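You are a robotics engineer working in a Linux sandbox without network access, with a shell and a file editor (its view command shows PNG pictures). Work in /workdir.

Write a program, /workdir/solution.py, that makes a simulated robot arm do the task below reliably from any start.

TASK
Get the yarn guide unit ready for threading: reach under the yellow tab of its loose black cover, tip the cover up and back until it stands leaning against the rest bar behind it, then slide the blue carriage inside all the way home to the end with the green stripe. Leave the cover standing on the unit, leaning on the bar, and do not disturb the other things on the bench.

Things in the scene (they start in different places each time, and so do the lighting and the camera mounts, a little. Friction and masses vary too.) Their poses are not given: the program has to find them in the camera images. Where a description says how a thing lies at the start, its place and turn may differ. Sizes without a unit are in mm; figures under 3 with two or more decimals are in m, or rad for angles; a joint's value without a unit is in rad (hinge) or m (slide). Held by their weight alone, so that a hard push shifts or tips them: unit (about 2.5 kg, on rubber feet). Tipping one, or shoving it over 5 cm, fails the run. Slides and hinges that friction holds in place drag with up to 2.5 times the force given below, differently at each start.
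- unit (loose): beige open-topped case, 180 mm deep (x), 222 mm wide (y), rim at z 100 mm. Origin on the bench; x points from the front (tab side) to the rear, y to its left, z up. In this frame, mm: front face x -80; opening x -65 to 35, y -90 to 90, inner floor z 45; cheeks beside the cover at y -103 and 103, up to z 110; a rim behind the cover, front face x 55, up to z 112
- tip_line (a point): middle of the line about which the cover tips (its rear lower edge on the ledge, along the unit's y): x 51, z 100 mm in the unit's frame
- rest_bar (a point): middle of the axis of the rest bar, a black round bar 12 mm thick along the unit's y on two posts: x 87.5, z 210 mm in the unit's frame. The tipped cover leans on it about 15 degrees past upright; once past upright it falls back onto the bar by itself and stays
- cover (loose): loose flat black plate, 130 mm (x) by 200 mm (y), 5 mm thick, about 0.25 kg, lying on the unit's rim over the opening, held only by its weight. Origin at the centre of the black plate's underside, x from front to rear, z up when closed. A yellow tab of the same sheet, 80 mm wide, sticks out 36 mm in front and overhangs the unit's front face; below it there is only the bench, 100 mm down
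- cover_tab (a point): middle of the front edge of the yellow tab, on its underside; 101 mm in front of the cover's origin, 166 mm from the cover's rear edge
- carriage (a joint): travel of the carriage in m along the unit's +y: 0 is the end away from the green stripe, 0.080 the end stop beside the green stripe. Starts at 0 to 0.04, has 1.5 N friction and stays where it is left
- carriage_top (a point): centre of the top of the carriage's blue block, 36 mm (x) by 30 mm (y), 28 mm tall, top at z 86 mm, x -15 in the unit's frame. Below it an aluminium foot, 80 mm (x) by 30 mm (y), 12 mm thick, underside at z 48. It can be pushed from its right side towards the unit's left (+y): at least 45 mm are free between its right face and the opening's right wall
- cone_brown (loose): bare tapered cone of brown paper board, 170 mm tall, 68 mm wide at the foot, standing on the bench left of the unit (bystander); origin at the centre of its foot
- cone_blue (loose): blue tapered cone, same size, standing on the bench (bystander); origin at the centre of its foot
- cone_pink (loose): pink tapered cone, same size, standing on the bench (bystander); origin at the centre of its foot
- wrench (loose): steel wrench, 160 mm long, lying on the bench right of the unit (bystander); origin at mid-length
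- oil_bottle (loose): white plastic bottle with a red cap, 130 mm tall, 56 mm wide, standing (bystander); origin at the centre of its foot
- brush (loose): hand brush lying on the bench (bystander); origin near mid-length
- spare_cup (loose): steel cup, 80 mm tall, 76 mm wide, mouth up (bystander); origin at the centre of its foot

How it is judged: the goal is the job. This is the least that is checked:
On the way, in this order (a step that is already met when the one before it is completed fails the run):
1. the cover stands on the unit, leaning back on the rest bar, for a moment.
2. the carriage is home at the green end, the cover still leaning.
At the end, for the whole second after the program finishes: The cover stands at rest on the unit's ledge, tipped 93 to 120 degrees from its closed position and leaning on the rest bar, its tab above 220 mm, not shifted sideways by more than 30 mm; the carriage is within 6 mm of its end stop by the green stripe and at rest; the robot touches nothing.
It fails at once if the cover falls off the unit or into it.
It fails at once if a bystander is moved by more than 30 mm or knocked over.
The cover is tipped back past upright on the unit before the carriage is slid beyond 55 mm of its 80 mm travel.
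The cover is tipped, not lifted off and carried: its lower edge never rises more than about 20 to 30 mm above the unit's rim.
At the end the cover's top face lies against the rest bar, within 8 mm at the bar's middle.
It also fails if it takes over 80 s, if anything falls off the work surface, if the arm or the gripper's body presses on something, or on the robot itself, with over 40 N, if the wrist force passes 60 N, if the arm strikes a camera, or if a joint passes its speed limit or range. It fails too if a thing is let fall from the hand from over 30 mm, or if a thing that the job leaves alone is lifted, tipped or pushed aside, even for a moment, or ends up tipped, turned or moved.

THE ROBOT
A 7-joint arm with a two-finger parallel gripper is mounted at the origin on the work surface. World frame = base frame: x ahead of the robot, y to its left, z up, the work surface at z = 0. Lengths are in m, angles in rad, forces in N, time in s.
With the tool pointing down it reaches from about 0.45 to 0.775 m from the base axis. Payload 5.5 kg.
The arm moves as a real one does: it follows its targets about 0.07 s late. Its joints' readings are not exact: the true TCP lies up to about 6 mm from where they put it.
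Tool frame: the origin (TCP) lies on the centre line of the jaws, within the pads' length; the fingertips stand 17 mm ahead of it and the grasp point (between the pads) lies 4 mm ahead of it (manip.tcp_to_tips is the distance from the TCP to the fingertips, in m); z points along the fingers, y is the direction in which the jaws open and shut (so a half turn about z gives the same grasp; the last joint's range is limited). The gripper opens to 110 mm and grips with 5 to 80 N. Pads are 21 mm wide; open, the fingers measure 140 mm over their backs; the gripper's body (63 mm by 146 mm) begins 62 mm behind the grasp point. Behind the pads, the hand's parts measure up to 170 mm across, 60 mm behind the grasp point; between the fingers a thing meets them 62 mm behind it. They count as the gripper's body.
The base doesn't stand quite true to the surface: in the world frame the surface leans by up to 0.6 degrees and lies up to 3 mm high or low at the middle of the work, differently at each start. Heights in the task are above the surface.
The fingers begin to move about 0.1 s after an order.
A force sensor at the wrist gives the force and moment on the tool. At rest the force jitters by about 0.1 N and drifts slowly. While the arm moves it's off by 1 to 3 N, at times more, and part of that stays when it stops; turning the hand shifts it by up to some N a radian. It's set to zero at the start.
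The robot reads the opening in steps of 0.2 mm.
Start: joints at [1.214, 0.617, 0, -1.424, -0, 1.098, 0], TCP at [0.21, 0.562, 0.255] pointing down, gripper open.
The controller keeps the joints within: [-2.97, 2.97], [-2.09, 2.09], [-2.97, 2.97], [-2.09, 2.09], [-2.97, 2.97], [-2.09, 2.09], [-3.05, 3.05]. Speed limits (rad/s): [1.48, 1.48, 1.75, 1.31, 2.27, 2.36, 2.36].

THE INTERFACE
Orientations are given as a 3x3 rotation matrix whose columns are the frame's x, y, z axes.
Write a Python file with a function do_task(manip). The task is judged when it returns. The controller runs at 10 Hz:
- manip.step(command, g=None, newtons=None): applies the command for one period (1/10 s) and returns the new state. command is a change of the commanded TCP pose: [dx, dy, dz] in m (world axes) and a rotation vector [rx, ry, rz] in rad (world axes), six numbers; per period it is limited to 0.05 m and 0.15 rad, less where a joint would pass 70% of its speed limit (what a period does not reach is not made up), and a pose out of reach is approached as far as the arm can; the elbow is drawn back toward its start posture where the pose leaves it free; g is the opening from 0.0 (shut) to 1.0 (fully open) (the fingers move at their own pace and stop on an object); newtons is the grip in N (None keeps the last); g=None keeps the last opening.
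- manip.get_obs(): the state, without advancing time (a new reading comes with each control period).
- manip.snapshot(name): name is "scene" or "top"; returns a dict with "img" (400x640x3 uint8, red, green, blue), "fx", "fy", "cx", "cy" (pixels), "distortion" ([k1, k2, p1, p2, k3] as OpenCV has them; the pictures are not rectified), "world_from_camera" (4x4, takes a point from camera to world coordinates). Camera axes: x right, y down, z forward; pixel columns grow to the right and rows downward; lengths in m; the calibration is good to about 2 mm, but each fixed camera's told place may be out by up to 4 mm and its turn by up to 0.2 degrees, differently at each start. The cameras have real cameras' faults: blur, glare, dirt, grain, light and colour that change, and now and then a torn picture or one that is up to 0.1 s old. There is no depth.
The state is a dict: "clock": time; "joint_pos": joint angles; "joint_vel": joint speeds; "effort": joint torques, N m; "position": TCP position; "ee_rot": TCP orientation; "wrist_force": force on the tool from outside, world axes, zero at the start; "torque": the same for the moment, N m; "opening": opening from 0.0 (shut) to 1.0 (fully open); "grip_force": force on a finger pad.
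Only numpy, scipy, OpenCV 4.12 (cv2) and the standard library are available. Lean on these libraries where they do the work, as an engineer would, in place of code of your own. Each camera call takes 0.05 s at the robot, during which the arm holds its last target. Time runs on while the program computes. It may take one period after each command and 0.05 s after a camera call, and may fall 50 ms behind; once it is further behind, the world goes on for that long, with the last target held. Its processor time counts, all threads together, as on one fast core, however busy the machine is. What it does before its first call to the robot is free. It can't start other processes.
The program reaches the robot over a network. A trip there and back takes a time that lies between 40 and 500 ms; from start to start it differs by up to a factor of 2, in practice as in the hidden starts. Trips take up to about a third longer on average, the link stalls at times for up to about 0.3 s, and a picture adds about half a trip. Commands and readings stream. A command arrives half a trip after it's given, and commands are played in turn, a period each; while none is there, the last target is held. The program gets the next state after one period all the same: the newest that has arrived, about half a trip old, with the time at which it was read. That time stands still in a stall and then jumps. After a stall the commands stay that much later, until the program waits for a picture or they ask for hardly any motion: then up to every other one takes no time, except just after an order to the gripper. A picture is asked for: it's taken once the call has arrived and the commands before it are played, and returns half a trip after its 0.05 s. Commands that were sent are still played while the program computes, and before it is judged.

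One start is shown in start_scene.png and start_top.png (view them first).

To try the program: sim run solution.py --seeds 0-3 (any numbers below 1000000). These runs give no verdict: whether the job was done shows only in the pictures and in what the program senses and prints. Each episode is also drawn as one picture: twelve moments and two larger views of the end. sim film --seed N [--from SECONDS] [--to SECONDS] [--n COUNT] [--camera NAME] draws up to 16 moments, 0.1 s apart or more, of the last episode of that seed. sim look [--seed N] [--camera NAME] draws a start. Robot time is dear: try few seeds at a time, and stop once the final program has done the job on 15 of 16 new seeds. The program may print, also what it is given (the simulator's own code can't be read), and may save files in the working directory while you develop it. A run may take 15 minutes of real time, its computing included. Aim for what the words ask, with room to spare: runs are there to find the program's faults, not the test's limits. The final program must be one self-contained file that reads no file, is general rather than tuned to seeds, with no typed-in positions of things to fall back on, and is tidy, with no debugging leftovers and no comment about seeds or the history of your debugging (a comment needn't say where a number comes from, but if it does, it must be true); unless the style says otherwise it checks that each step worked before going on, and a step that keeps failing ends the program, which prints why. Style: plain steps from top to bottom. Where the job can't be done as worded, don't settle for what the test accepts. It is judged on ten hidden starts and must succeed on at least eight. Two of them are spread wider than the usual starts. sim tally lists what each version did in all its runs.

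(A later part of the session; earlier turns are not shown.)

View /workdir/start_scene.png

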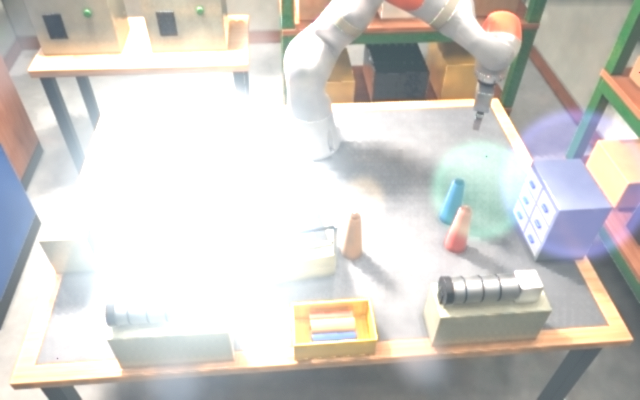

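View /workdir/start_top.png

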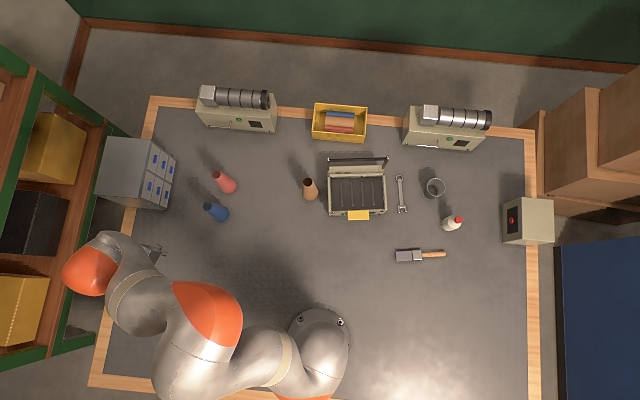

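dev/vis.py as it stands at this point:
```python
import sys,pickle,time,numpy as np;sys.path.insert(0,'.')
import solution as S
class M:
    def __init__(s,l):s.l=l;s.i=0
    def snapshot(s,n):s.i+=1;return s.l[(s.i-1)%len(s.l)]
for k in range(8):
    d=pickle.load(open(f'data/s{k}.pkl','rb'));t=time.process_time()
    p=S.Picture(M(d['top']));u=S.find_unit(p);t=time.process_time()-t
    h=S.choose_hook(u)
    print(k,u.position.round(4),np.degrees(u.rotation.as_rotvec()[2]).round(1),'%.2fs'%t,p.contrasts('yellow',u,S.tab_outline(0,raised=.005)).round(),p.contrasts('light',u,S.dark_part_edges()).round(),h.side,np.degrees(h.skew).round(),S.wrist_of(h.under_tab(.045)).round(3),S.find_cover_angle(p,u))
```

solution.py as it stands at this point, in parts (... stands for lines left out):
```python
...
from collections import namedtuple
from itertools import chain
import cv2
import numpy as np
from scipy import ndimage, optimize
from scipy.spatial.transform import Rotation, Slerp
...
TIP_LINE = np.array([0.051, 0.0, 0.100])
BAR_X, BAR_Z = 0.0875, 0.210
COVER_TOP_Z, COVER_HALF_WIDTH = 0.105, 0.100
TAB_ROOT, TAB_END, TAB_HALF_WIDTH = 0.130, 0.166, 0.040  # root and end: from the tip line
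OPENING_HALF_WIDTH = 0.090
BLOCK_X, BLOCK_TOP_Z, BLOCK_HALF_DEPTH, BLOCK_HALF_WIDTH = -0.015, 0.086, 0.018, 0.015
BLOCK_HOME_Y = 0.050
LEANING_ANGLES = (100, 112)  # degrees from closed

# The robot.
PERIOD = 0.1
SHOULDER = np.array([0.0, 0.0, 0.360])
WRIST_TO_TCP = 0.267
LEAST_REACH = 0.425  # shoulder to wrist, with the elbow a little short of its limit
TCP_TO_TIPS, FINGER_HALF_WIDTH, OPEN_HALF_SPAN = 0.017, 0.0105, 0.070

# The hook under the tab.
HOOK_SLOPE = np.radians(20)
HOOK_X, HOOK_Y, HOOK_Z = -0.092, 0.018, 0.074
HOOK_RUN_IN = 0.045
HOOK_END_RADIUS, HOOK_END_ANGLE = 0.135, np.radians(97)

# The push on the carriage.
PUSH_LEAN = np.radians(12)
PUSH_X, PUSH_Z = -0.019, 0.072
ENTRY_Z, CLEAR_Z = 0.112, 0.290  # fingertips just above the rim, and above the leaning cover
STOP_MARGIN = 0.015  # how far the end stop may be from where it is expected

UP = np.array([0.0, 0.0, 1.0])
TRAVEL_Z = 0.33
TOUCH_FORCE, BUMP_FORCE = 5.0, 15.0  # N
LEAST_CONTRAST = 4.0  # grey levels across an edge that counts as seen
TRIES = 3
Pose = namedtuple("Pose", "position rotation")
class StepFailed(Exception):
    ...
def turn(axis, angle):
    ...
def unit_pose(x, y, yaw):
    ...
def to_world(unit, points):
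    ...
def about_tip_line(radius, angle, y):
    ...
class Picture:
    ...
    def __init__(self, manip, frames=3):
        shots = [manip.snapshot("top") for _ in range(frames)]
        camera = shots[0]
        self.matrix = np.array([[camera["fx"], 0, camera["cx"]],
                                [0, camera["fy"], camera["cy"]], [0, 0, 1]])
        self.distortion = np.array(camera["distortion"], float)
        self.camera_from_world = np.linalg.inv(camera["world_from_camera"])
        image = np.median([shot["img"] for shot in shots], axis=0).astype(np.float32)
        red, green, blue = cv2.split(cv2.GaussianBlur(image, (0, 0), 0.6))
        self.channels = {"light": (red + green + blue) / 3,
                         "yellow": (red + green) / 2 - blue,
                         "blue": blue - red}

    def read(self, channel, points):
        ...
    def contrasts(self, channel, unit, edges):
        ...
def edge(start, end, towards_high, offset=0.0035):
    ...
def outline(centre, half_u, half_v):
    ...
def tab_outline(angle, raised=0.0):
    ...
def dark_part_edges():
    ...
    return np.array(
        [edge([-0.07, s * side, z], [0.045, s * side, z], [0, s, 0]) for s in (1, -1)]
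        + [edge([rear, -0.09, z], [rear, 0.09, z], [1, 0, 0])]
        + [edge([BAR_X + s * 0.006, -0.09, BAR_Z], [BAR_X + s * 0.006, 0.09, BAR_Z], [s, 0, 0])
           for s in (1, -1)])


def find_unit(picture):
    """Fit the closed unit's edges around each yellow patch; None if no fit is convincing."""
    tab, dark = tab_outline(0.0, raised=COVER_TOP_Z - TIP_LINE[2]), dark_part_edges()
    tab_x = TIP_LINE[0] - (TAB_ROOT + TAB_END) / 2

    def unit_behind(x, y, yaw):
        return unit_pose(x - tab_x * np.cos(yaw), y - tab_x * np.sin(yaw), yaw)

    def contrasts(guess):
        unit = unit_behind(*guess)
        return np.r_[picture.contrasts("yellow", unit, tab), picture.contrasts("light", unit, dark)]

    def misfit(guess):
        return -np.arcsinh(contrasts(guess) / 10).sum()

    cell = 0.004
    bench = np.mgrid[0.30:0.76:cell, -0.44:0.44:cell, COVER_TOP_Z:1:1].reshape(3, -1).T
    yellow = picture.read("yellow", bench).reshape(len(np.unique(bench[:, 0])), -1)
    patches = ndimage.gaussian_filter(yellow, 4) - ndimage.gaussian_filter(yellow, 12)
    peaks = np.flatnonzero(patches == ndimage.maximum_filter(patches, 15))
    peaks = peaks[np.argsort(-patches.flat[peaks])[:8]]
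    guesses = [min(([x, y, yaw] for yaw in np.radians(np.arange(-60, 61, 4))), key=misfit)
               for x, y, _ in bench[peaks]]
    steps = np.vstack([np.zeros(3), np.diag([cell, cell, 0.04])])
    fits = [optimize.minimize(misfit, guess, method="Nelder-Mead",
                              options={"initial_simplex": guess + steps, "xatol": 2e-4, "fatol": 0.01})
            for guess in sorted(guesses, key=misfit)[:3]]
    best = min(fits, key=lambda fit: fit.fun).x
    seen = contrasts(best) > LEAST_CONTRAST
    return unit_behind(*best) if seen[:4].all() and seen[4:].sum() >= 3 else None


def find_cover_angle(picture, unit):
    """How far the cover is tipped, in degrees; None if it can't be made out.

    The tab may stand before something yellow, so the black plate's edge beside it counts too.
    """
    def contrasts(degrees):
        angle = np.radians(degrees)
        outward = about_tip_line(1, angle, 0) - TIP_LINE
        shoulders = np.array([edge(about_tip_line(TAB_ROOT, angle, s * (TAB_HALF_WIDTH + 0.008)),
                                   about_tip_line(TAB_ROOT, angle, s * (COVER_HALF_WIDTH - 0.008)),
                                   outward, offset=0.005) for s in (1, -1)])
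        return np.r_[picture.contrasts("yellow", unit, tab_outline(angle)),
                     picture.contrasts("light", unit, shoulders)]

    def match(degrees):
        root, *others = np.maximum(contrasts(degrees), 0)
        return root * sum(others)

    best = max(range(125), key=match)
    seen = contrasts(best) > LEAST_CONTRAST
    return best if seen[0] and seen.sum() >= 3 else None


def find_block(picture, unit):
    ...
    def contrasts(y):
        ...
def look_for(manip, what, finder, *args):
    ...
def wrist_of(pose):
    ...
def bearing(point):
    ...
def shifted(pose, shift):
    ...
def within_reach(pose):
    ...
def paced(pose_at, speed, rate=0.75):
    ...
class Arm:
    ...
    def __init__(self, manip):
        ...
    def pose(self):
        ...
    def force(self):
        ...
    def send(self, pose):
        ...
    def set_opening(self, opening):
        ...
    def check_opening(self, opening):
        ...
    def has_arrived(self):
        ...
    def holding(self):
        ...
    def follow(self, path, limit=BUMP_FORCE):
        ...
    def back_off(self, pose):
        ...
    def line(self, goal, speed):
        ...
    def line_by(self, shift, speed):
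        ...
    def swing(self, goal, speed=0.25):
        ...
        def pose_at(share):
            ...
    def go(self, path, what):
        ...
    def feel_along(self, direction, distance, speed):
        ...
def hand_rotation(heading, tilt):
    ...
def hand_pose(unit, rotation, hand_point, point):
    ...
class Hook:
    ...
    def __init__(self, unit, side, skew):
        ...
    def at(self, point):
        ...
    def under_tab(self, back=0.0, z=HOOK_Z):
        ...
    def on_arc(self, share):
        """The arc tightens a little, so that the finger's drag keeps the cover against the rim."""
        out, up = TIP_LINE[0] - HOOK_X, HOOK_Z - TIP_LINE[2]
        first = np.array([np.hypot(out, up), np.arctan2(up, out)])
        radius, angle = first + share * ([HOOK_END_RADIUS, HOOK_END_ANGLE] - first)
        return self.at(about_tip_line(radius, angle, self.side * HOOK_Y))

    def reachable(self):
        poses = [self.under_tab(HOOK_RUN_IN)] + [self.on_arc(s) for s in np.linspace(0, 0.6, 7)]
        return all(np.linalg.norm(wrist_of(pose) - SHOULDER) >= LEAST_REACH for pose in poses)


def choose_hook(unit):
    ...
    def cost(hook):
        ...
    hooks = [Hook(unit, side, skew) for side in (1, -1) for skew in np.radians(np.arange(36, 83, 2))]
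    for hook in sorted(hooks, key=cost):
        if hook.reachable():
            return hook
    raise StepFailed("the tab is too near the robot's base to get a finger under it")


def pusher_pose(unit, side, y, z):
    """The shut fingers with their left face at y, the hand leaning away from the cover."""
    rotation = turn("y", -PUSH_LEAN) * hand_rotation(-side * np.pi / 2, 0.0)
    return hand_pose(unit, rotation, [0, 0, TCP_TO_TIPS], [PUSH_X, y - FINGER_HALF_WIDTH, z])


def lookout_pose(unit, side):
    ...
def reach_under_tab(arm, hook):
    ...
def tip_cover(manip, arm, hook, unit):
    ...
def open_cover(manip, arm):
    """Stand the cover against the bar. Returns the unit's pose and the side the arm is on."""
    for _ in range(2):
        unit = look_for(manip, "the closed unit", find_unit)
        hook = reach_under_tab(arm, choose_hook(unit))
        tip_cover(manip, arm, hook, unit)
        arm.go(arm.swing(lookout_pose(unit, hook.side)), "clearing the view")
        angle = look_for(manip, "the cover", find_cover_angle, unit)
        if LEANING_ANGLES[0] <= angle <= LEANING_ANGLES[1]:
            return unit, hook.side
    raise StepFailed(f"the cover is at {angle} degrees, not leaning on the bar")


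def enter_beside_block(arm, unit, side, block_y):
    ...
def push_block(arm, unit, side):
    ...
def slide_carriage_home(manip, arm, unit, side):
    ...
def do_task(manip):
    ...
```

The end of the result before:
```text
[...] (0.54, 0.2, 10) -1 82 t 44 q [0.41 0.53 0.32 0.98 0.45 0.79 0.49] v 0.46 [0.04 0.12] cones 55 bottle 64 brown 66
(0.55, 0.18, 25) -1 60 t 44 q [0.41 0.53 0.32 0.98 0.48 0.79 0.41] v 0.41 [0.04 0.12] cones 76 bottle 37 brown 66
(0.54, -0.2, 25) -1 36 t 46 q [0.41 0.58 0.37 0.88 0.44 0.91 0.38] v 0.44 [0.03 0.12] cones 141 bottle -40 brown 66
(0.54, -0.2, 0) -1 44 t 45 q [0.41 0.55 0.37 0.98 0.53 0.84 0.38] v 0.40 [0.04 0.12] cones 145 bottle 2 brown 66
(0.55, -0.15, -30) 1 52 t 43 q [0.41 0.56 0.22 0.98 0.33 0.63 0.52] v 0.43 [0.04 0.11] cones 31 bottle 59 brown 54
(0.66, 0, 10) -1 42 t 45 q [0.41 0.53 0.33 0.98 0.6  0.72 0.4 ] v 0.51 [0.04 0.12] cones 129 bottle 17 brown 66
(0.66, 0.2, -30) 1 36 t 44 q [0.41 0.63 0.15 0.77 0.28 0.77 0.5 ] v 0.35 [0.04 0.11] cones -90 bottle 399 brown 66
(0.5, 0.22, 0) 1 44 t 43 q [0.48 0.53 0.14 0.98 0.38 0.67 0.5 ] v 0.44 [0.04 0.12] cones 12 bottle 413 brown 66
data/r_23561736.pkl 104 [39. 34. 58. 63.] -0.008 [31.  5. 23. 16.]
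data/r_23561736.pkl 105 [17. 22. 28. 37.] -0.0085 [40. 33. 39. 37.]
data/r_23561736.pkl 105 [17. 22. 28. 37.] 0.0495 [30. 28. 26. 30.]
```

```bash
cd /workdir; for s in $(seq 46 109); do sim look --seed $s --camera top; done > /tmp/looks.txt; head -1 /tmp/looks.txt; tail -1 /tmp/looks.txt
cat > dev/calib.py <<'E'
# estimate the camera pose of uncalibrated "look" pictures by matching to a calibrated one
import sys,pickle,numpy as np,cv2,glob
ref=pickle.load(open('data/s3.pkl','rb'))['top'][0]
K=np.array([[ref['fx'],0,ref['cx']],[0,ref['fy'],ref['cy']],[0,0,1]]);D=np.array(ref['distortion'])
sift=cv2.SIFT_create(contrastThreshold=.02)
def feat(i):
    k,d=sift.detectAndCompute(cv2.createCLAHE(2).apply(cv2.cvtColor(i,cv2.COLOR_RGB2GRAY)),None)
    return cv2.undistortPoints(np.array([p.pt for p in k]).reshape(-1,1,2),K,D).reshape(-1,2),d
p0,d0=feat(ref['img']);T=ref['world_from_camera']
ray=np.c_[p0,np.ones(len(p0))]@T[:3,:3].T;W=T[:3,3]+ray*((.06-T[2,3])/ray[:,2:])
ok=(W[:,0]>-.25)&(W[:,0]<1)&(abs(W[:,1])<.9)&((W[:,0]>.75)|(abs(W[:,1])>.6)|(W[:,0]<.15)&(W[:,1]<.05));W,d0=W[ok],d0[ok]
files=[f'pics/look_{i}.png' for i in range(6,42)]+[l.split()[-1] for l in open('/tmp/looks.txt')]
out={}
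for seed,f in enumerate(files,10):
    img=cv2.imread(f)[...,::-1].copy();p,d=feat(img)
    m=[a for a,b in cv2.BFMatcher().knnMatch(d0,d,k=2) if a.distance<.85*b.distance]
    A=W[[a.queryIdx for a in m]];B=p[[a.trainIdx for a in m]]
    _,inl=cv2.findHomography(A[:,:2],B,cv2.RANSAC,3/360);inl=inl.ravel()>0
    Ti=np.linalg.inv(T);from scipy.optimize import least_squares
    def res(x):
        q=(A[inl]-T[:3,3]-x[3:])@(cv2.Rodrigues(x[:3])[0]@T[:3,:3]);return np.r_[((q[:,:2]/q[:,2:]-B[inl])*360).ravel(),x[3:]/.015]
    x=least_squares(res,np.zeros(6),loss='soft_l1').x;N=np.eye(4);N[:3,:3]=cv2.Rodrigues(x[:3])[0]@T[:3,:3];N[:3,3]=T[:3,3]+x[3:]
    if inl.sum()>=9: out[seed]={**ref,'img':img,'world_from_camera':N}
    else: print('skip',seed,inl.sum())
pickle.dump(out,open('data/looks.pkl','wb'))
E
python3 dev/calib.py
cat > dev/dist.py <<'E'
import sys,pickle,numpy as np,cv2;sys.path.insert(0,'.')
import solution as S
class M:
    def __init__(s,l):s.l=l
    def snapshot(s,n):return s.l
L=pickle.load(open('data/looks.pkl','rb'));U=[];acc=[]
g=np.mgrid[.85:.15:-.002,.7:-.7:-.002,.06:1:1].transpose(1,2,3,0)[:,:,0]
for k,c in L.items():
    P=S.Picture(M(c),1);u=S.find_unit(P)
    if u is None: print('NONE',k);continue
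    U.append([k,*u.position[:2],np.degrees(u.rotation.as_rotvec()[2]),min(P.contrasts('yellow',u,S.tab_outline(0,.005))),min(P.contrasts('light',u,S.dark_part_edges()))])
    b=P.read('blue',g);acc.append(b-np.median(b))
U=np.array(U);np.set_printoptions(precision=3,suppress=True);print(len(U),U.min(0),U.max(0),sep='\n');np.save('data/U.npy',U)
print(U[np.argsort(U[:,1])[:5]],U[np.argsort(U[:,3]-np.degrees(np.arctan2(U[:,2],U[:,1])))[[0,1,2,3,4,5,-4,-3,-2,-1]]],sep='\n')
acc=np.array(acc);im=np.dstack([np.clip(acc.max(0)*3,0,255),acc[0]*0,np.clip(-acc.min(0)*2,0,255)]).astype(np.uint8).copy()
for x in np.arange(.2,.85,.1):cv2.line(im,(0,int((.85-x)/.002)),(700,int((.85-x)/.002)),(0,120,0));cv2.putText(im,'%.1f'%x,(0,int((.85-x)/.002)),0,.4,(255,255,255))
for y in np.arange(-.6,.65,.1):cv2.line(im,(int((.7-y)/.002),0),(int((.7-y)/.002),350),(0,120,0));cv2.putText(im,'%.1f'%y,(int((.7-y)/.002),345),0,.4,(255,255,255))
cv2.imwrite('/tmp/d.png',cv2.resize(im,None,fx=2,fy=2))
E
python3 dev/dist.py
```

View /tmp/d.png

```text
picture: /workdir/pics/look_42.png
picture: /workdir/pics/look_105.png
skip 20 7
skip 26 7
skip 31 7
skip 50 8
skip 57 8
skip 62 2
skip 66 8
skip 76 8
skip 83 8
skip 95 8
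skip 102 7
NONE 11
NONE 35
NONE 45
NONE 58
NONE 68
NONE 107
NONE 109
82
[ 10.      0.525  -0.193 -17.182  18.07    2.642]
[108.      0.638   0.206  16.776  62.311  58.522]
[[ 29.      0.525   0.097  -7.21   62.311  28.984]
 [ 78.      0.526   0.177  12.005  40.213  28.696]
 [ 17.      0.527  -0.124  -4.508  58.407  26.184]
 [103.      0.527  -0.15   12.597  46.093  22.998]
 [ 15.      0.529   0.095 -15.21   56.707  31.433]]
[[ 12.      0.539   0.206 -11.022  57.931  27.26 ]
 [ 21.      0.602   0.124 -14.226  40.43   57.317]
 [ 91.      0.555   0.19   -6.752  42.785  22.642]
 [ 15.      0.529   0.095 -15.21   56.707  31.433]
 [ 18.      0.591   0.096 -14.468  46.801  19.861]
 [100.      0.547   0.077 -15.481  45.732  23.014]
 [ 14.      0.534  -0.091  11.441  53.546  35.635]
 [ 75.      0.549  -0.169   6.056  49.355  20.622]
 [ 73.      0.566  -0.123  16.088  47.793  10.061]
 [103.      0.527  -0.15   12.597  46.093  22.998]]
```

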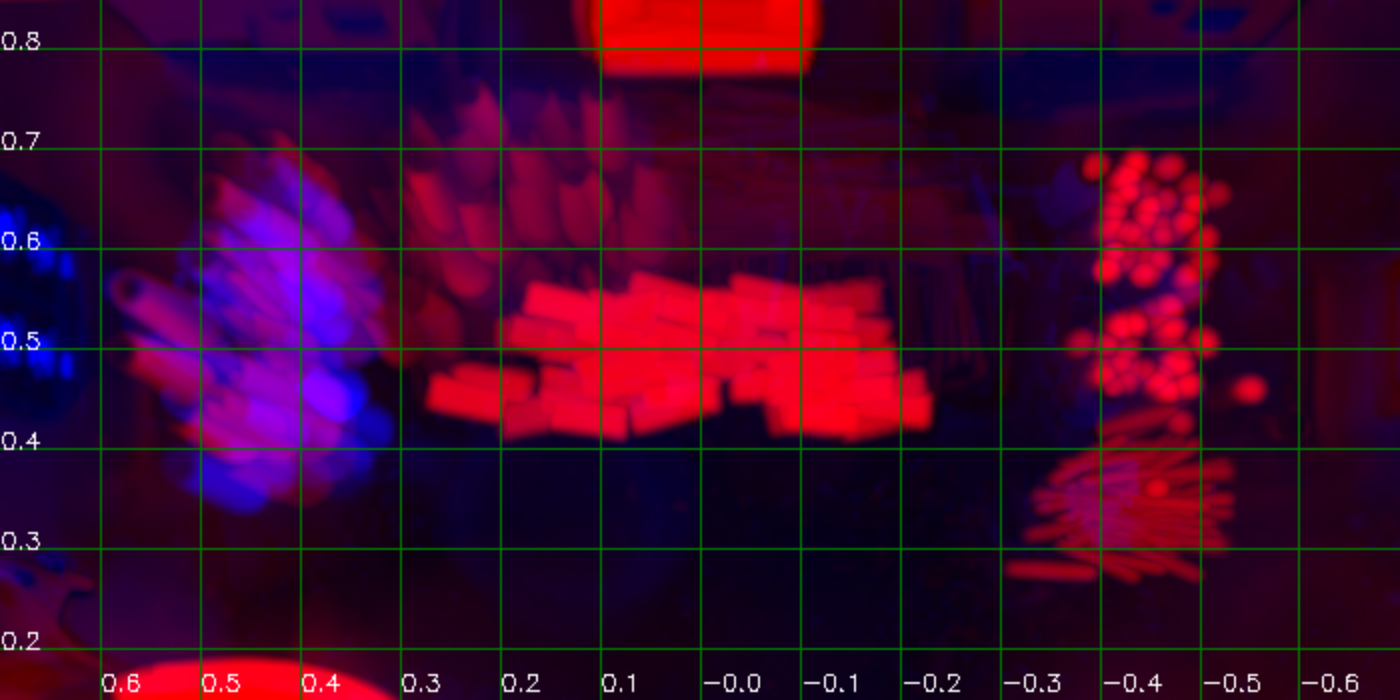

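```bash
cd /workdir; cat > dev/none.py <<'E'
import sys,pickle,numpy as np,cv2;sys.path.insert(0,'.')
import solution as S
class M:
    def __init__(s,l):s.l=l
    def snapshot(s,n):return s.l
L=pickle.load(open('data/looks.pkl','rb'));t=[]
S.LEAST_CONTRAST=-999
for k in [11,35,45,58,68,107,109,73]:
    c=L[k];P=S.Picture(M(c),1);u=S.find_unit(P)
    print(k,u.position.round(3),c['world_from_camera'][:3,3].round(3),P.contrasts('yellow',u,S.tab_outline(0,.005)).round(),P.contrasts('light',u,S.dark_part_edges()).round())
    t.append(cv2.resize(c['img'][90:260,220:440,::-1],None,fx=1.6,fy=1.6))
cv2.imwrite('/tmp/n.png',np.vstack([np.hstack(t[:4]),np.hstack(t[4:])]))
E
python3 dev/none.py
```

View /tmp/n.png

```text
11 [0.325 0.077 0.   ] [ 0.23  -0.     5.011] [3. 4. 7. 0.] [12.  6.  3. -0. -1.]
35 [ 0.624 -0.237  0.   ] [2.270e-01 1.000e-03 3.741e+00] [8. 6. 4. 3.] [18.  3.  3. -0.  0.]
45 [ 0.669 -0.152  0.   ] [2.260e-01 1.000e-03 3.233e+00] [12.  9. 12.  0.] [29.  1. -1.  0.  1.]
58 [0.733 0.449 0.   ] [ 0.228 -0.     5.525] [0. 0. 0. 0.] [ 0.  0. -1. 15.  2.]
68 [ 0.738 -0.232  0.   ] [2.290e-01 1.000e-03 5.511e+00] [ 3.  1.  0. -0.] [-0.  8. 13. 27. -4.]
107 [ 0.402 -0.242  0.   ] [ 0.229 -0.     6.976] [ 5. -1.  0.  6.] [ 4.  0.  0. -0. -0.]
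109 [ 0.403 -0.391  0.   ] [0.228 0.    6.748] [0. 0. 0. 0.] [ 0. 20.  0. -1.  1.]
73 [ 0.566 -0.123  0.   ] [0.126 0.046 1.439] [56. 53. 48. 53.] [50. 16. 10. 47. 62.]
```

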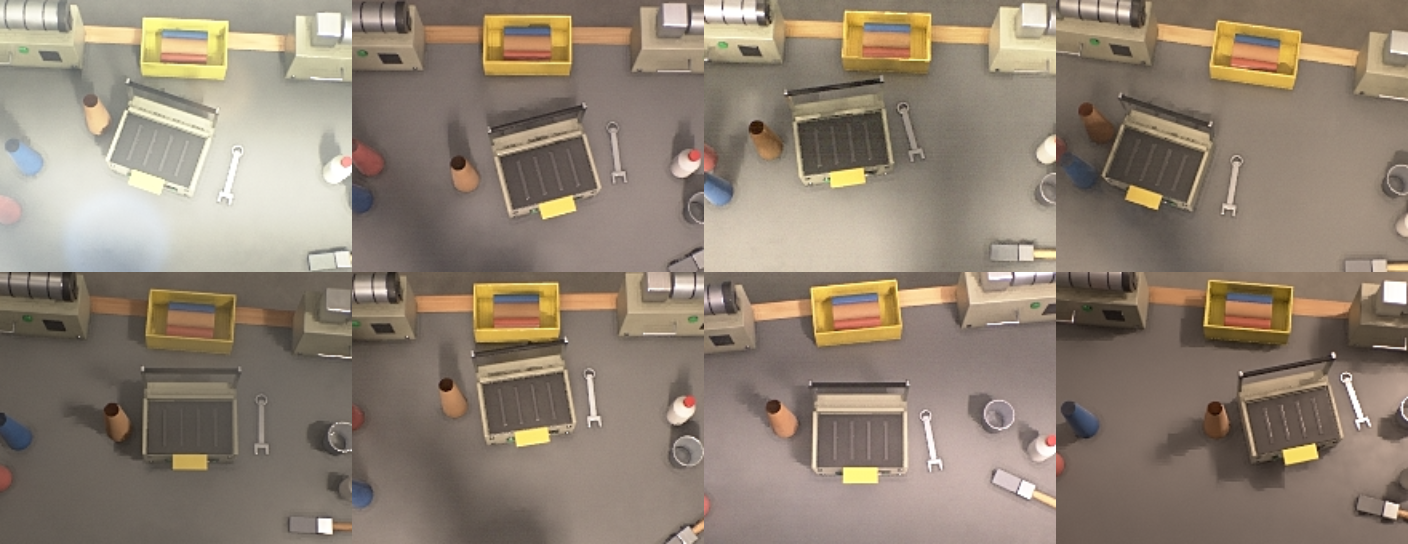

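```bash
cd /workdir; python3 - <<'E'
import pickle,numpy as np
L=pickle.load(open('data/looks.pkl','rb'));ref=pickle.load(open('data/s3.pkl','rb'))['top'][0]
for k,c in L.items():
    if abs(c['world_from_camera'][2,3]-1.43)>.1:c['world_from_camera']=ref['world_from_camera']
for k in range(8):L[k]=pickle.load(open(f'data/s{k}.pkl','rb'))['top'][0]
pickle.dump(L,open('data/looks.pkl','wb'))
s=open('solution.py').read()
def rep(a,b):
    global s
    assert a in s,a
    s=s.replace(a,b)
def between(a,b,new):
    global s
    i=s.index(a);j=s.index(b,i) if b else len(s)
    s=s[:i]+new+s[j:]
between("        red, green, blue = cv2.split(","    def read(",'''        image = cv2.GaussianBlur(image, (0, 0), 0.6)
        red, green, blue = cv2.split(image)
        tint = image - cv2.medianBlur(image.astype(np.uint8), 51)
        tint -= tint.mean(axis=2, keepdims=True)
        self.channels = {"light": (red + green + blue) / 3,
                         "yellow": (red + green) / 2 - blue,
                         "blue": blue - red,
                         "red": red - 2 * green + blue,
                         "colour": np.linalg.norm(tint, axis=2)}

''')
between("    cell = 0.004","    steps = np.vstack",'''    cell = 0.004
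    grid = bench_grid(cell)
    yellow = picture.read("yellow", grid + COVER_TOP_Z * UP)
    patches = ndimage.gaussian_filter(yellow, 4) - ndimage.gaussian_filter(yellow, 12)
    guesses = [min(([x, y, yaw] for yaw in np.radians(np.arange(-60, 61, 4))), key=misfit)
               for x, y, _ in peaks(grid, patches, 15, LEAST_CONTRAST)[:12]]
    if not guesses:
        return None
''')
rep("def find_unit(",'''def bench_grid(cell):
    """World points on the part of the bench that the arm works over."""
    x, y = np.mgrid[0.26:0.74:cell, -0.56:0.56:cell]
    return np.dstack([x, y, np.zeros_like(x)])


def peaks(grid, scores, window, least):
    """The grid points at which the score has a local maximum, best first."""
    found = (scores == ndimage.maximum_filter(scores, window)) & (scores > least)
    return grid[found][np.argsort(-scores[found])]


def find_unit(''')
rep("def find_cover_angle(",'''def find_tall_things(picture, unit):
    """The cones, by their colour, and the bottle, by its cap, as rows of world x, y and height."""
    grid = bench_grid(0.008)

    def on_ring(channel, radius, z):
        ring = turn("z", np.arange(6) * np.pi / 3).apply([radius, 0, z])
        return picture.read(channel, grid[:, :, None] + ring)

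    cone = np.dstack([on_ring("colour", 0.022, 0.01), on_ring("colour", 0.012, 0.11)])
    cones = peaks(grid, np.quantile(cone, 0.15, axis=2), 9, 2 * LEAST_CONTRAST)
    cap = on_ring("red", 0.005, BOTTLE_HEIGHT).mean(axis=2) - on_ring("red", 0.028, BOTTLE_HEIGHT).max(axis=2)
    bottles = peaks(grid, cap, 9, 8 * LEAST_CONTRAST)[:1]
    things = np.vstack([cones + CONE_HEIGHT * UP, bottles + BOTTLE_HEIGHT * UP])
    x, y, _ = unit.rotation.inv().apply(things - unit.position).T
    return things[(np.abs(x) > 0.13) | (np.abs(y) > 0.13)]


def find_cover_angle(''')
rep("# The robot.","# The tall things around it.\nCONE_HEIGHT, BOTTLE_HEIGHT, THING_RADIUS = 0.170, 0.130, 0.028\n\n# The robot.")
open('solution.py','w').write(s)
E
cat > dev/things.py <<'E'
import sys,pickle,numpy as np,cv2,time;sys.path.insert(0,'.')
import solution as S
class M:
    def __init__(s,l):s.l=l
    def snapshot(s,n):return s.l
L=pickle.load(open('data/looks.pkl','rb'));out={};t=[];t0=time.process_time()
for k,c in L.items():
    P=S.Picture(M(c),1);u=S.find_unit(P)
    if u is None: print('NONE',k);continue
    T=S.find_tall_things(P,u);out[k]=(u.position,u.rotation.as_rotvec()[2],T)
    n=((T[:,2]>.15).sum(),(T[:,2]<.15).sum())
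    if n!=(3,1):
        print(k,n,T[:,:2].round(2).tolist());im=c['img'][...,::-1].copy()
        for p in T:
            q=P.camera_from_world@np.r_[p[:2],0,1];cv2.circle(im,(int(q[0]/q[2]*c['fx']+c['cx']),int(q[1]/q[2]*c['fy']+c['cy'])),5,(0,255,0))
        cv2.putText(im,str(k),(155,125),0,.6,(0,0,255));t.append(im[100:290,150:510])
print(len(out),(time.process_time()-t0)/len(L))
pickle.dump(out,open('data/things.pkl','wb'))
t=(t+[t[0]*0]*24)[:24];cv2.imwrite('/tmp/n.png',np.vstack([np.hstack(t[i:i+4]) for i in range(0,24,4)]))
E
python3 dev/things.py
```

View /tmp/n.png

```text
10 (np.int64(5), np.int64(1)) [[0.6, 0.42], [0.48, 0.42], [0.72, 0.1], [0.63, -0.43], [0.73, 0.05], [0.62, -0.42]]
11 (np.int64(7), np.int64(1)) [[0.54, 0.38], [0.65, 0.21], [0.72, -0.01], [0.41, 0.42], [0.4, 0.07], [0.28, 0.06], [0.73, -0.38], [0.53, -0.39]]
12 (np.int64(5), np.int64(0)) [[0.48, 0.53], [0.43, 0.43], [0.63, 0.38], [0.56, -0.38], [0.5, -0.55]]
13 (np.int64(4), np.int64(1)) [[0.44, 0.4], [0.6, 0.44], [0.62, 0.28], [0.6, -0.49], [0.59, -0.48]]
14 (np.int64(4), np.int64(1)) [[0.43, 0.42], [0.57, 0.39], [0.52, 0.09], [0.55, -0.46], [0.48, -0.4]]
15 (np.int64(4), np.int64(1)) [[0.58, 0.42], [0.4, 0.45], [0.64, 0.26], [0.56, -0.46], [0.46, -0.42]]
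16 (np.int64(6), np.int64(1)) [[0.44, 0.45], [0.56, 0.39], [0.64, 0.1], [0.73, 0.04], [0.37, -0.43], [0.59, -0.43], [0.48, -0.4]]
17 (np.int64(4), np.int64(1)) [[0.5, 0.51], [0.44, 0.4], [0.53, 0.06], [0.48, -0.46], [0.48, -0.46]]
18 (np.int64(6), np.int64(1)) [[0.56, 0.39], [0.43, 0.4], [0.64, 0.27], [0.73, 0.0], [0.46, -0.4], [0.61, -0.45], [0.45, -0.39]]
19 (np.int64(4), np.int64(1)) [[0.41, 0.44], [0.54, 0.43], [0.72, 0.15], [0.33, -0.42], [0.47, -0.42]]
23 (np.int64(4), np.int64(1)) [[0.48, 0.42], [0.65, 0.4], [0.7, 0.28], [0.61, -0.42], [0.47, -0.42]]
24 (np.int64(5), np.int64(1)) [[0.58, 0.46], [0.61, 0.08], [0.44, 0.45], [0.65, -0.41], [0.53, 0.53], [0.64, -0.4]]
25 (np.int64(4), np.int64(1)) [[0.55, 0.41], [0.44, 0.42], [0.72, 0.0], [0.6, 0.16], [0.58, -0.41]]
27 (np.int64(4), np.int64(1)) [[0.59, 0.39], [0.45, 0.48], [0.62, 0.05], [0.73, -0.02], [0.51, -0.41]]
28 (np.int64(4), np.int64(1)) [[0.55, 0.37], [0.46, 0.44], [0.73, -0.02], [0.68, 0.17], [0.6, -0.44]]
29 (np.int64(5), np.int64(1)) [[0.57, 0.41], [0.4, 0.44], [0.7, 0.48], [0.56, 0.26], [0.66, -0.41], [0.64, -0.4]]
32 (np.int64(4), np.int64(1)) [[0.58, 0.38], [0.4, 0.42], [0.64, 0.3], [0.65, -0.41], [0.64, -0.41]]
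33 (np.int64(5), np.int64(1)) [[0.64, 0.12], [0.54, 0.43], [0.4, 0.38], [0.52, -0.46], [0.73, 0.06], [0.51, -0.45]]
34 (np.int64(5), np.int64(1)) [[0.56, 0.44], [0.45, 0.39], [0.59, 0.28], [0.48, -0.45], [0.7, -0.47], [0.64, -0.42]]
35 (np.int64(4), np.int64(1)) [[0.54, 0.41], [0.5, 0.17], [0.44, 0.43], [0.72, 0.0], [0.55, -0.38]]
36 (np.int64(6), np.int64(1)) [[0.44, 0.4], [0.64, 0.4], [0.72, -0.03], [0.73, 0.05], [0.6, 0.2], [0.61, -0.39], [0.51, -0.4]]
37 (np.int64(4), np.int64(1)) [[0.47, 0.42], [0.52, 0.3], [0.55, 0.12], [0.73, -0.04], [0.56, -0.38]]
38 (np.int64(4), np.int64(1)) [[0.56, 0.37], [0.4, 0.36], [0.56, 0.09], [0.36, -0.42], [0.46, -0.41]]
39 (np.int64(2), np.int64(1)) [[0.45, 0.42], [0.56, 0.38], [0.56, -0.47]]
40 (np.int64(5), np.int64(1)) [[0.62, 0.42], [0.48, 0.44], [0.67, 0.16], [0.46, -0.45], [0.73, 0.1], [0.46, -0.44]]
42 (np.int64(4), np.int64(1)) [[0.57, 0.4], [0.44, 0.45], [0.73, 0.04], [0.6, 0.24], [0.6, -0.44]]
43 (np.int64(4), np.int64(1)) [[0.54, 0.46], [0.43, 0.39], [0.5, 0.11], [0.36, -0.44], [0.36, -0.43]]
44 (np.int64(4), np.int64(1)) [[0.57, 0.44], [0.48, 0.42], [0.51, 0.26], [0.47, -0.39], [0.46, -0.38]]
45 (np.int64(4), np.int64(1)) [[0.55, 0.46], [0.46, 0.41], [0.58, 0.3], [0.59, -0.42], [0.58, -0.42]]
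47 (np.int64(2), np.int64(1)) [[0.57, 0.4], [0.44, 0.43], [0.64, -0.41]]
48 (np.int64(4), np.int64(1)) [[0.44, 0.42], [0.53, -0.46], [0.6, 0.43], [0.56, 0.1], [0.52, -0.45]]
51 (np.int64(5), np.int64(1)) [[0.44, 0.49], [0.65, 0.26], [0.56, 0.44], [0.62, -0.47], [0.68, 0.2], [0.61, -0.46]]
52 (np.int64(5), np.int64(1)) [[0.61, 0.41], [0.46, 0.43], [0.72, 0.22], [0.49, -0.37], [0.33, -0.42], [0.61, -0.42]]
53 (np.int64(5), np.int64(1)) [[0.64, 0.45], [0.5, 0.39], [0.62, 0.28], [0.51, -0.56], [0.43, -0.56], [0.54, -0.46]]
54 (np.int64(6), np.int64(1)) [[0.46, 0.38], [0.6, 0.42], [0.59, 0.24], [0.73, -0.01], [0.57, -0.48], [0.52, -0.39], [0.57, -0.47]]
55 (np.int64(4), np.int64(1)) [[0.68, 0.17], [0.56, 0.4], [0.43, 0.43], [0.51, -0.46], [0.5, -0.45]]
56 (np.int64(4), np.int64(1)) [[0.61, 0.42], [0.42, 0.44], [0.62, 0.06], [0.67, -0.38], [0.66, -0.38]]
58 (np.int64(5), np.int64(1)) [[0.59, 0.49], [0.5, 0.38], [0.63, 0.35], [0.4, -0.44], [0.73, -0.53], [0.4, -0.43]]
59 (np.int64(2), np.int64(1)) [[0.39, 0.38], [0.58, 0.44], [0.66, -0.45]]
64 (np.int64(5), np.int64(1)) [[0.53, 0.53], [0.48, 0.41], [0.61, 0.21], [0.72, -0.01], [0.66, 0.15], [0.58, -0.39]]
67 (np.int64(5), np.int64(1)) [[0.6, 0.41], [0.66, 0.05], [0.4, 0.38], [0.73, -0.02], [0.52, -0.45], [0.52, -0.44]]
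68 (np.int64(4), np.int64(1)) [[0.43, 0.45], [0.53, 0.41], [0.56, 0.15], [0.73, -0.02], [0.42, -0.43]]
70 (np.int64(4), np.int64(1)) [[0.57, 0.38], [0.44, 0.42], [0.52, 0.26], [0.73, 0.04], [0.49, -0.48]]
72 (np.int64(1), np.int64(1)) [[0.54, 0.45], [0.64, -0.46]]
73 (np.int64(5), np.int64(1)) [[0.43, 0.46], [0.53, 0.39], [0.56, 0.06], [0.61, -0.46], [0.73, -0.18], [0.44, -0.45]]
74 (np.int64(4), np.int64(1)) [[0.56, 0.42], [0.45, 0.39], [0.61, 0.26], [0.46, -0.47], [0.45, -0.46]]
75 (np.int64(2), np.int64(1)) [[0.62, 0.38], [0.46, 0.42], [0.42, -0.46]]
78 (np.int64(4), np.int64(1)) [[0.53, 0.53], [0.52, 0.37], [0.4, 0.44], [0.33, -0.41], [0.65, -0.41]]
81 (np.int64(5), np.int64(1)) [[0.56, 0.42], [0.55, 0.06], [0.4, 0.42], [0.73, -0.01], [0.39, -0.46], [0.56, -0.46]]
85 (np.int64(4), np.int64(1)) [[0.62, 0.44], [0.41, 0.38], [0.64, 0.2], [0.72, 0.03], [0.67, -0.42]]
86 (np.int64(5), np.int64(1)) [[0.58, 0.43], [0.62, 0.22], [0.41, 0.45], [0.52, -0.41], [0.56, -0.1], [0.51, -0.4]]
87 (np.int64(4), np.int64(1)) [[0.6, 0.46], [0.64, 0.18], [0.4, 0.36], [0.61, -0.4], [0.6, -0.39]]
89 (np.int64(4), np.int64(1)) [[0.41, 0.38], [0.64, -0.5], [0.61, 0.41], [0.69, 0.19], [0.64, -0.49]]
94 (np.int64(5), np.int64(1)) [[0.64, 0.17], [0.53, 0.44], [0.43, 0.36], [0.6, -0.42], [0.73, 0.01], [0.6, -0.41]]
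96 (np.int64(4), np.int64(1)) [[0.52, 0.36], [0.58, 0.23], [0.4, 0.45], [0.5, -0.4], [0.49, -0.39]]
97 (np.int64(5), np.int64(1)) [[0.63, 0.42], [0.56, 0.27], [0.42, 0.41], [0.5, -0.37], [0.73, -0.03], [0.49, -0.36]]
98 (np.int64(4), np.int64(1)) [[0.43, 0.43], [0.56, 0.43], [0.64, 0.26], [0.32, -0.42], [0.6, -0.42]]
99 (np.int64(4), np.int64(1)) [[0.55, 0.3], [0.6, 0.44], [0.41, 0.4], [0.73, 0.0], [0.6, -0.48]]
100 (np.int64(4), np.int64(1)) [[0.43, 0.39], [0.56, 0.46], [0.6, 0.26], [0.49, -0.46], [0.48, -0.46]]
104 (np.int64(4), np.int64(1)) [[0.41, 0.42], [0.56, 0.41], [0.7, 0.23], [0.73, 0.01], [0.46, -0.44]]
105 (np.int64(4), np.int64(1)) [[0.47, 0.42], [0.57, 0.45], [0.57, 0.24], [0.46, -0.46], [0.45, -0.45]]
106 (np.int64(4), np.int64(1)) [[0.4, 0.45], [0.55, 0.45], [0.62, 0.08], [0.48, -0.39], [0.47, -0.38]]
107 (np.int64(4), np.int64(1)) [[0.62, 0.2], [0.38, 0.42], [0.58, 0.46], [0.73, 0.14], [0.61, -0.37]]
108 (np.int64(2), np.int64(1)) [[0.62, 0.38], [0.41, 0.39], [0.63, -0.39]]
0 (np.int64(5), np.int64(1)) [[0.69, 0.1], [0.56, 0.44], [0.73, 0.04], [0.43, 0.43], [0.61, -0.46], [0.6, -0.45]]
1 (np.int64(4), np.int64(1)) [[0.41, 0.4], [0.52, 0.46], [0.51, 0.37], [0.61, -0.39], [0.6, -0.38]]
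2 (np.int64(4), np.int64(1)) [[0.42, 0.4], [0.6, 0.42], [0.62, 0.03], [0.57, -0.48], [0.56, -0.47]]
3 (np.int64(5), np.int64(1)) [[0.61, 0.41], [0.46, 0.4], [0.57, 0.11], [0.71, -0.04], [0.72, 0.5], [0.64, -0.42]]
4 (np.int64(5), np.int64(1)) [[0.61, 0.41], [0.68, 0.1], [0.51, 0.43], [0.73, 0.04], [0.48, -0.43], [0.48, -0.42]]
5 (np.int64(4), np.int64(1)) [[0.67, 0.33], [0.43, 0.46], [0.53, 0.46], [0.73, 0.02], [0.55, -0.33]]
6 (np.int64(5), np.int64(1)) [[0.36, 0.46], [0.52, 0.43], [0.57, 0.21], [0.73, 0.0], [0.48, -0.49], [0.48, -0.48]]
7 (np.int64(4), np.int64(1)) [[0.45, 0.41], [0.59, 0.42], [0.72, 0.02], [0.64, 0.29], [0.51, -0.46]]
97 0.8241947573814432
```

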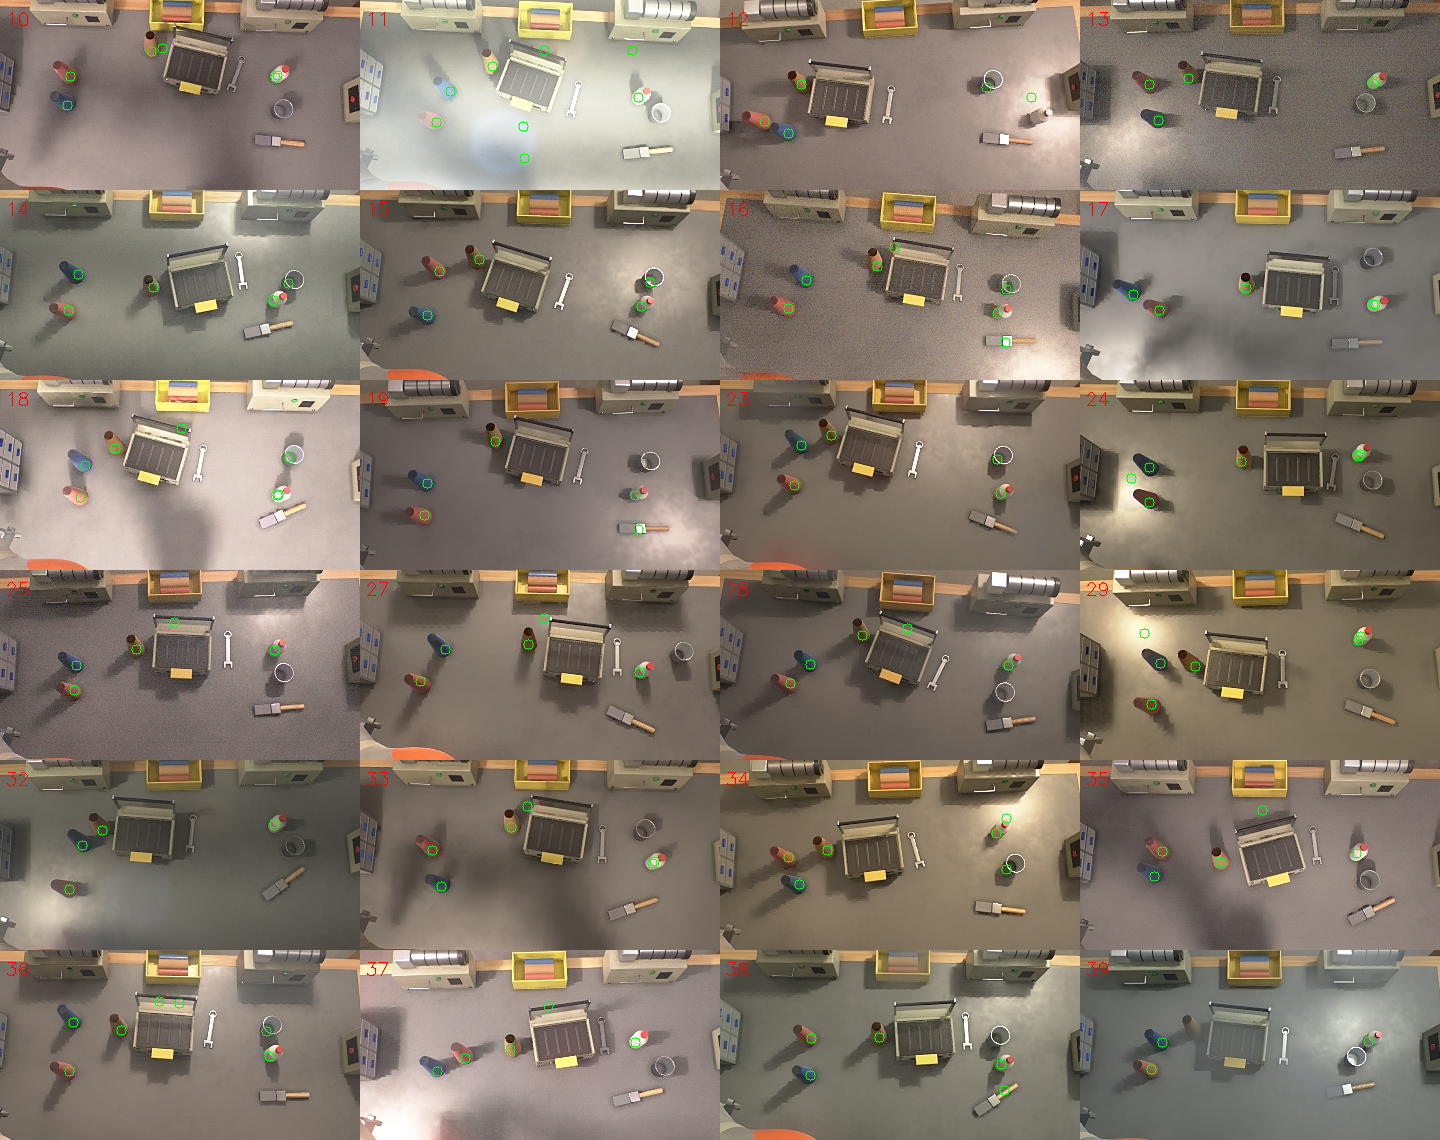

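```bash
cd /workdir; python3 - <<'E'
s=open('solution.py').read()
def rep(a,b):
    global s
    assert a in s,a
    s=s.replace(a,b)
def between(a,b,new):
    global s
    i=s.index(a);j=s.index(b,i) if b else len(s)
    s=s[:i]+new+s[j:]
rep("tint = image - cv2.medianBlur(image.astype(np.uint8), 51)","tint = 100 * np.log((image + 10) / (cv2.medianBlur(image.astype(np.uint8), 51) + 10.0))")
between("def find_tall_things(","def find_cover_angle(",'''def find_tall_things(picture, unit):
    """World points of the tops of the three cones, by their colour, and the bottle, by its cap."""
    grid = bench_grid(0.008)
    x, y, _ = unit.rotation.inv().apply(grid.reshape(-1, 3) - unit.position).T
    beside_unit = ((np.abs(y) > 0.14) | (x < -0.14)).reshape(grid.shape[:2])

    def on_ring(channel, radius, z):
        ring = turn("z", np.arange(6) * np.pi / 3).apply([radius, 0, z])
        return picture.read(channel, grid[:, :, None] + ring)

    cone = np.quantile(np.dstack([on_ring("colour", 0.022, 0.01), on_ring("colour", 0.012, 0.11)]),
                       0.15, axis=2)
    cap = (on_ring("red", 0.005, BOTTLE_HEIGHT).mean(axis=2)
           - on_ring("red", 0.028, BOTTLE_HEIGHT).max(axis=2))
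    return np.vstack([peaks(grid, cone * beside_unit, 11, LEAST_CONTRAST)[:3] + CONE_HEIGHT * UP,
                      peaks(grid, cap * beside_unit, 11, 8 * LEAST_CONTRAST)[:1] + BOTTLE_HEIGHT * UP])


''')
between("    def reachable(","def pusher_pose",'''    def key_poses(self):
        return [self.under_tab(HOOK_RUN_IN)] + [self.on_arc(share) for share in np.linspace(0, 0.7, 8)]

    def reachable(self):
        return all(np.linalg.norm(wrist_of(pose) - SHOULDER) >= LEAST_REACH for pose in self.key_poses())

    def clearance(self, tops):
        """The least gap between the hand or wrist and the upright things with these tops."""
        centres = np.array([pose.position + pose.rotation.apply(HAND_BALLS[:, :3])
                            for pose in self.key_poses()])
        apart = centres[:, :, None] - tops
        aside = np.maximum(np.linalg.norm(apart[..., :2], axis=-1) - THING_RADIUS, 0)
        gaps = np.hypot(aside, np.maximum(apart[..., 2], 0)) - HAND_BALLS[:, 3:]
        return gaps.min(initial=np.inf)


def choose_hook(unit, tops):
    """Of the hooks in reach, one that keeps clear of the tall things and is little skewed."""
    def cost(hook):
        return hook.skew + 20 * max(GOOD_CLEARANCE - hook.clearance(tops), 0)

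    hooks = [Hook(unit, side, skew) for side in (1, -1) for skew in np.radians(np.arange(16, 83, 2))]
    hooks = [hook for hook in hooks if hook.reachable()]
    if not hooks:
        raise StepFailed("the tab is too near the robot's base to get a finger under it")
    return min(hooks, key=cost)


''')
rep("\n# The hook under the tab.",'''HAND_BALLS = np.array([  # x, y, z in the tool frame and radius of balls that enclose hand and wrist
    [0, -0.05, -0.09, 0.045], [0, 0.05, -0.09, 0.045], [0, 0, -0.17, 0.06], [0, 0, -WRIST_TO_TCP, 0.10]])

# The hook under the tab.''')
rep("HOOK_RUN_IN = 0.045\n","HOOK_RUN_IN = 0.045\nGOOD_CLEARANCE = 0.06\n")
rep('''        unit = look_for(manip, "the closed unit", find_unit)
        hook = reach_under_tab(arm, choose_hook(unit))''','''        unit = look_for(manip, "the closed unit", find_unit)
        hook = reach_under_tab(arm, choose_hook(unit, find_tall_things(Picture(manip), unit)))''')
open('solution.py','w').write(s)
E
python3 dev/things.py
cat > dev/clear.py <<'E'
import sys,pickle,numpy as np,time;sys.path.insert(0,'.')
import solution as S
D=pickle.load(open('data/things.pkl','rb'));R=[];t=time.process_time()
for k,(p,yaw,T) in D.items():
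    u=S.unit_pose(*p[:2],yaw);h=S.choose_hook(u,T);R.append([k,*p[:2]*1e3,np.degrees(yaw),h.side,np.degrees(h.skew),h.clearance(T)*1e3])
R=np.array(R);np.set_printoptions(precision=0,suppress=True);print((time.process_time()-t)/len(D));print(R[np.argsort(R[:,6])[:12]]);print(R[np.argsort(R[:,5])[[0,1,2,3,4,-5,-4,-3,-2,-1]]]);print((R[:,4]>0).mean())
E
python3 dev/clear.py
```

View /tmp/n.png

```text
12 (np.int64(3), np.int64(0)) [[0.48, 0.54], [0.43, 0.43], [0.61, 0.37]]
97 0.8752223466494844
0.04333473629896908
[[ 94. 556.  -4. -15.   1.  54.  17.]
 [ 43. 529. -83.  12.  -1.  50.  18.]
 [ 89. 638.   5. -17.   1.  36.  30.]
 [ 90. 603. 158.  -2.   1.  40.  40.]
 [ 91. 555. 190.  -7.   1.  34.  41.]
 [ 44. 531.  59.  16.  -1.  64.  43.]
 [ 11. 571.  48. -18.   1.  40.  49.]
 [104. 611.  67. -13.   1.  38.  51.]
 [100. 547.  77. -15.   1.  44.  51.]
 [ 32. 605. 121.  -6.   1.  40.  52.]
 [ 29. 525.  97.  -7.   1.  54.  55.]
 [ 18. 591.  96. -14.   1.  36.  57.]]
[[  58.  534.  186.  -17.    1.   26.   86.]
 [  12.  539.  206.  -11.    1.   28.   80.]
 [  23.  628.  108.  -14.    1.   28.  103.]
 [  21.  602.  124.  -14.    1.   30.   74.]
 [  73.  566. -123.   16.   -1.   32.  107.]
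 [  49.  544.   29.    4.   -1.   72.  214.]
 [  36.  594.   27.   -4.   -1.   74.  104.]
 [  68.  562.  -23.    1.    1.   76.   64.]
 [   6.  564.   30.   -5.   -1.   80.  135.]
 [ 109.  527.   56.    1.   -1.   82.   97.]]
0.4845360824742268
```

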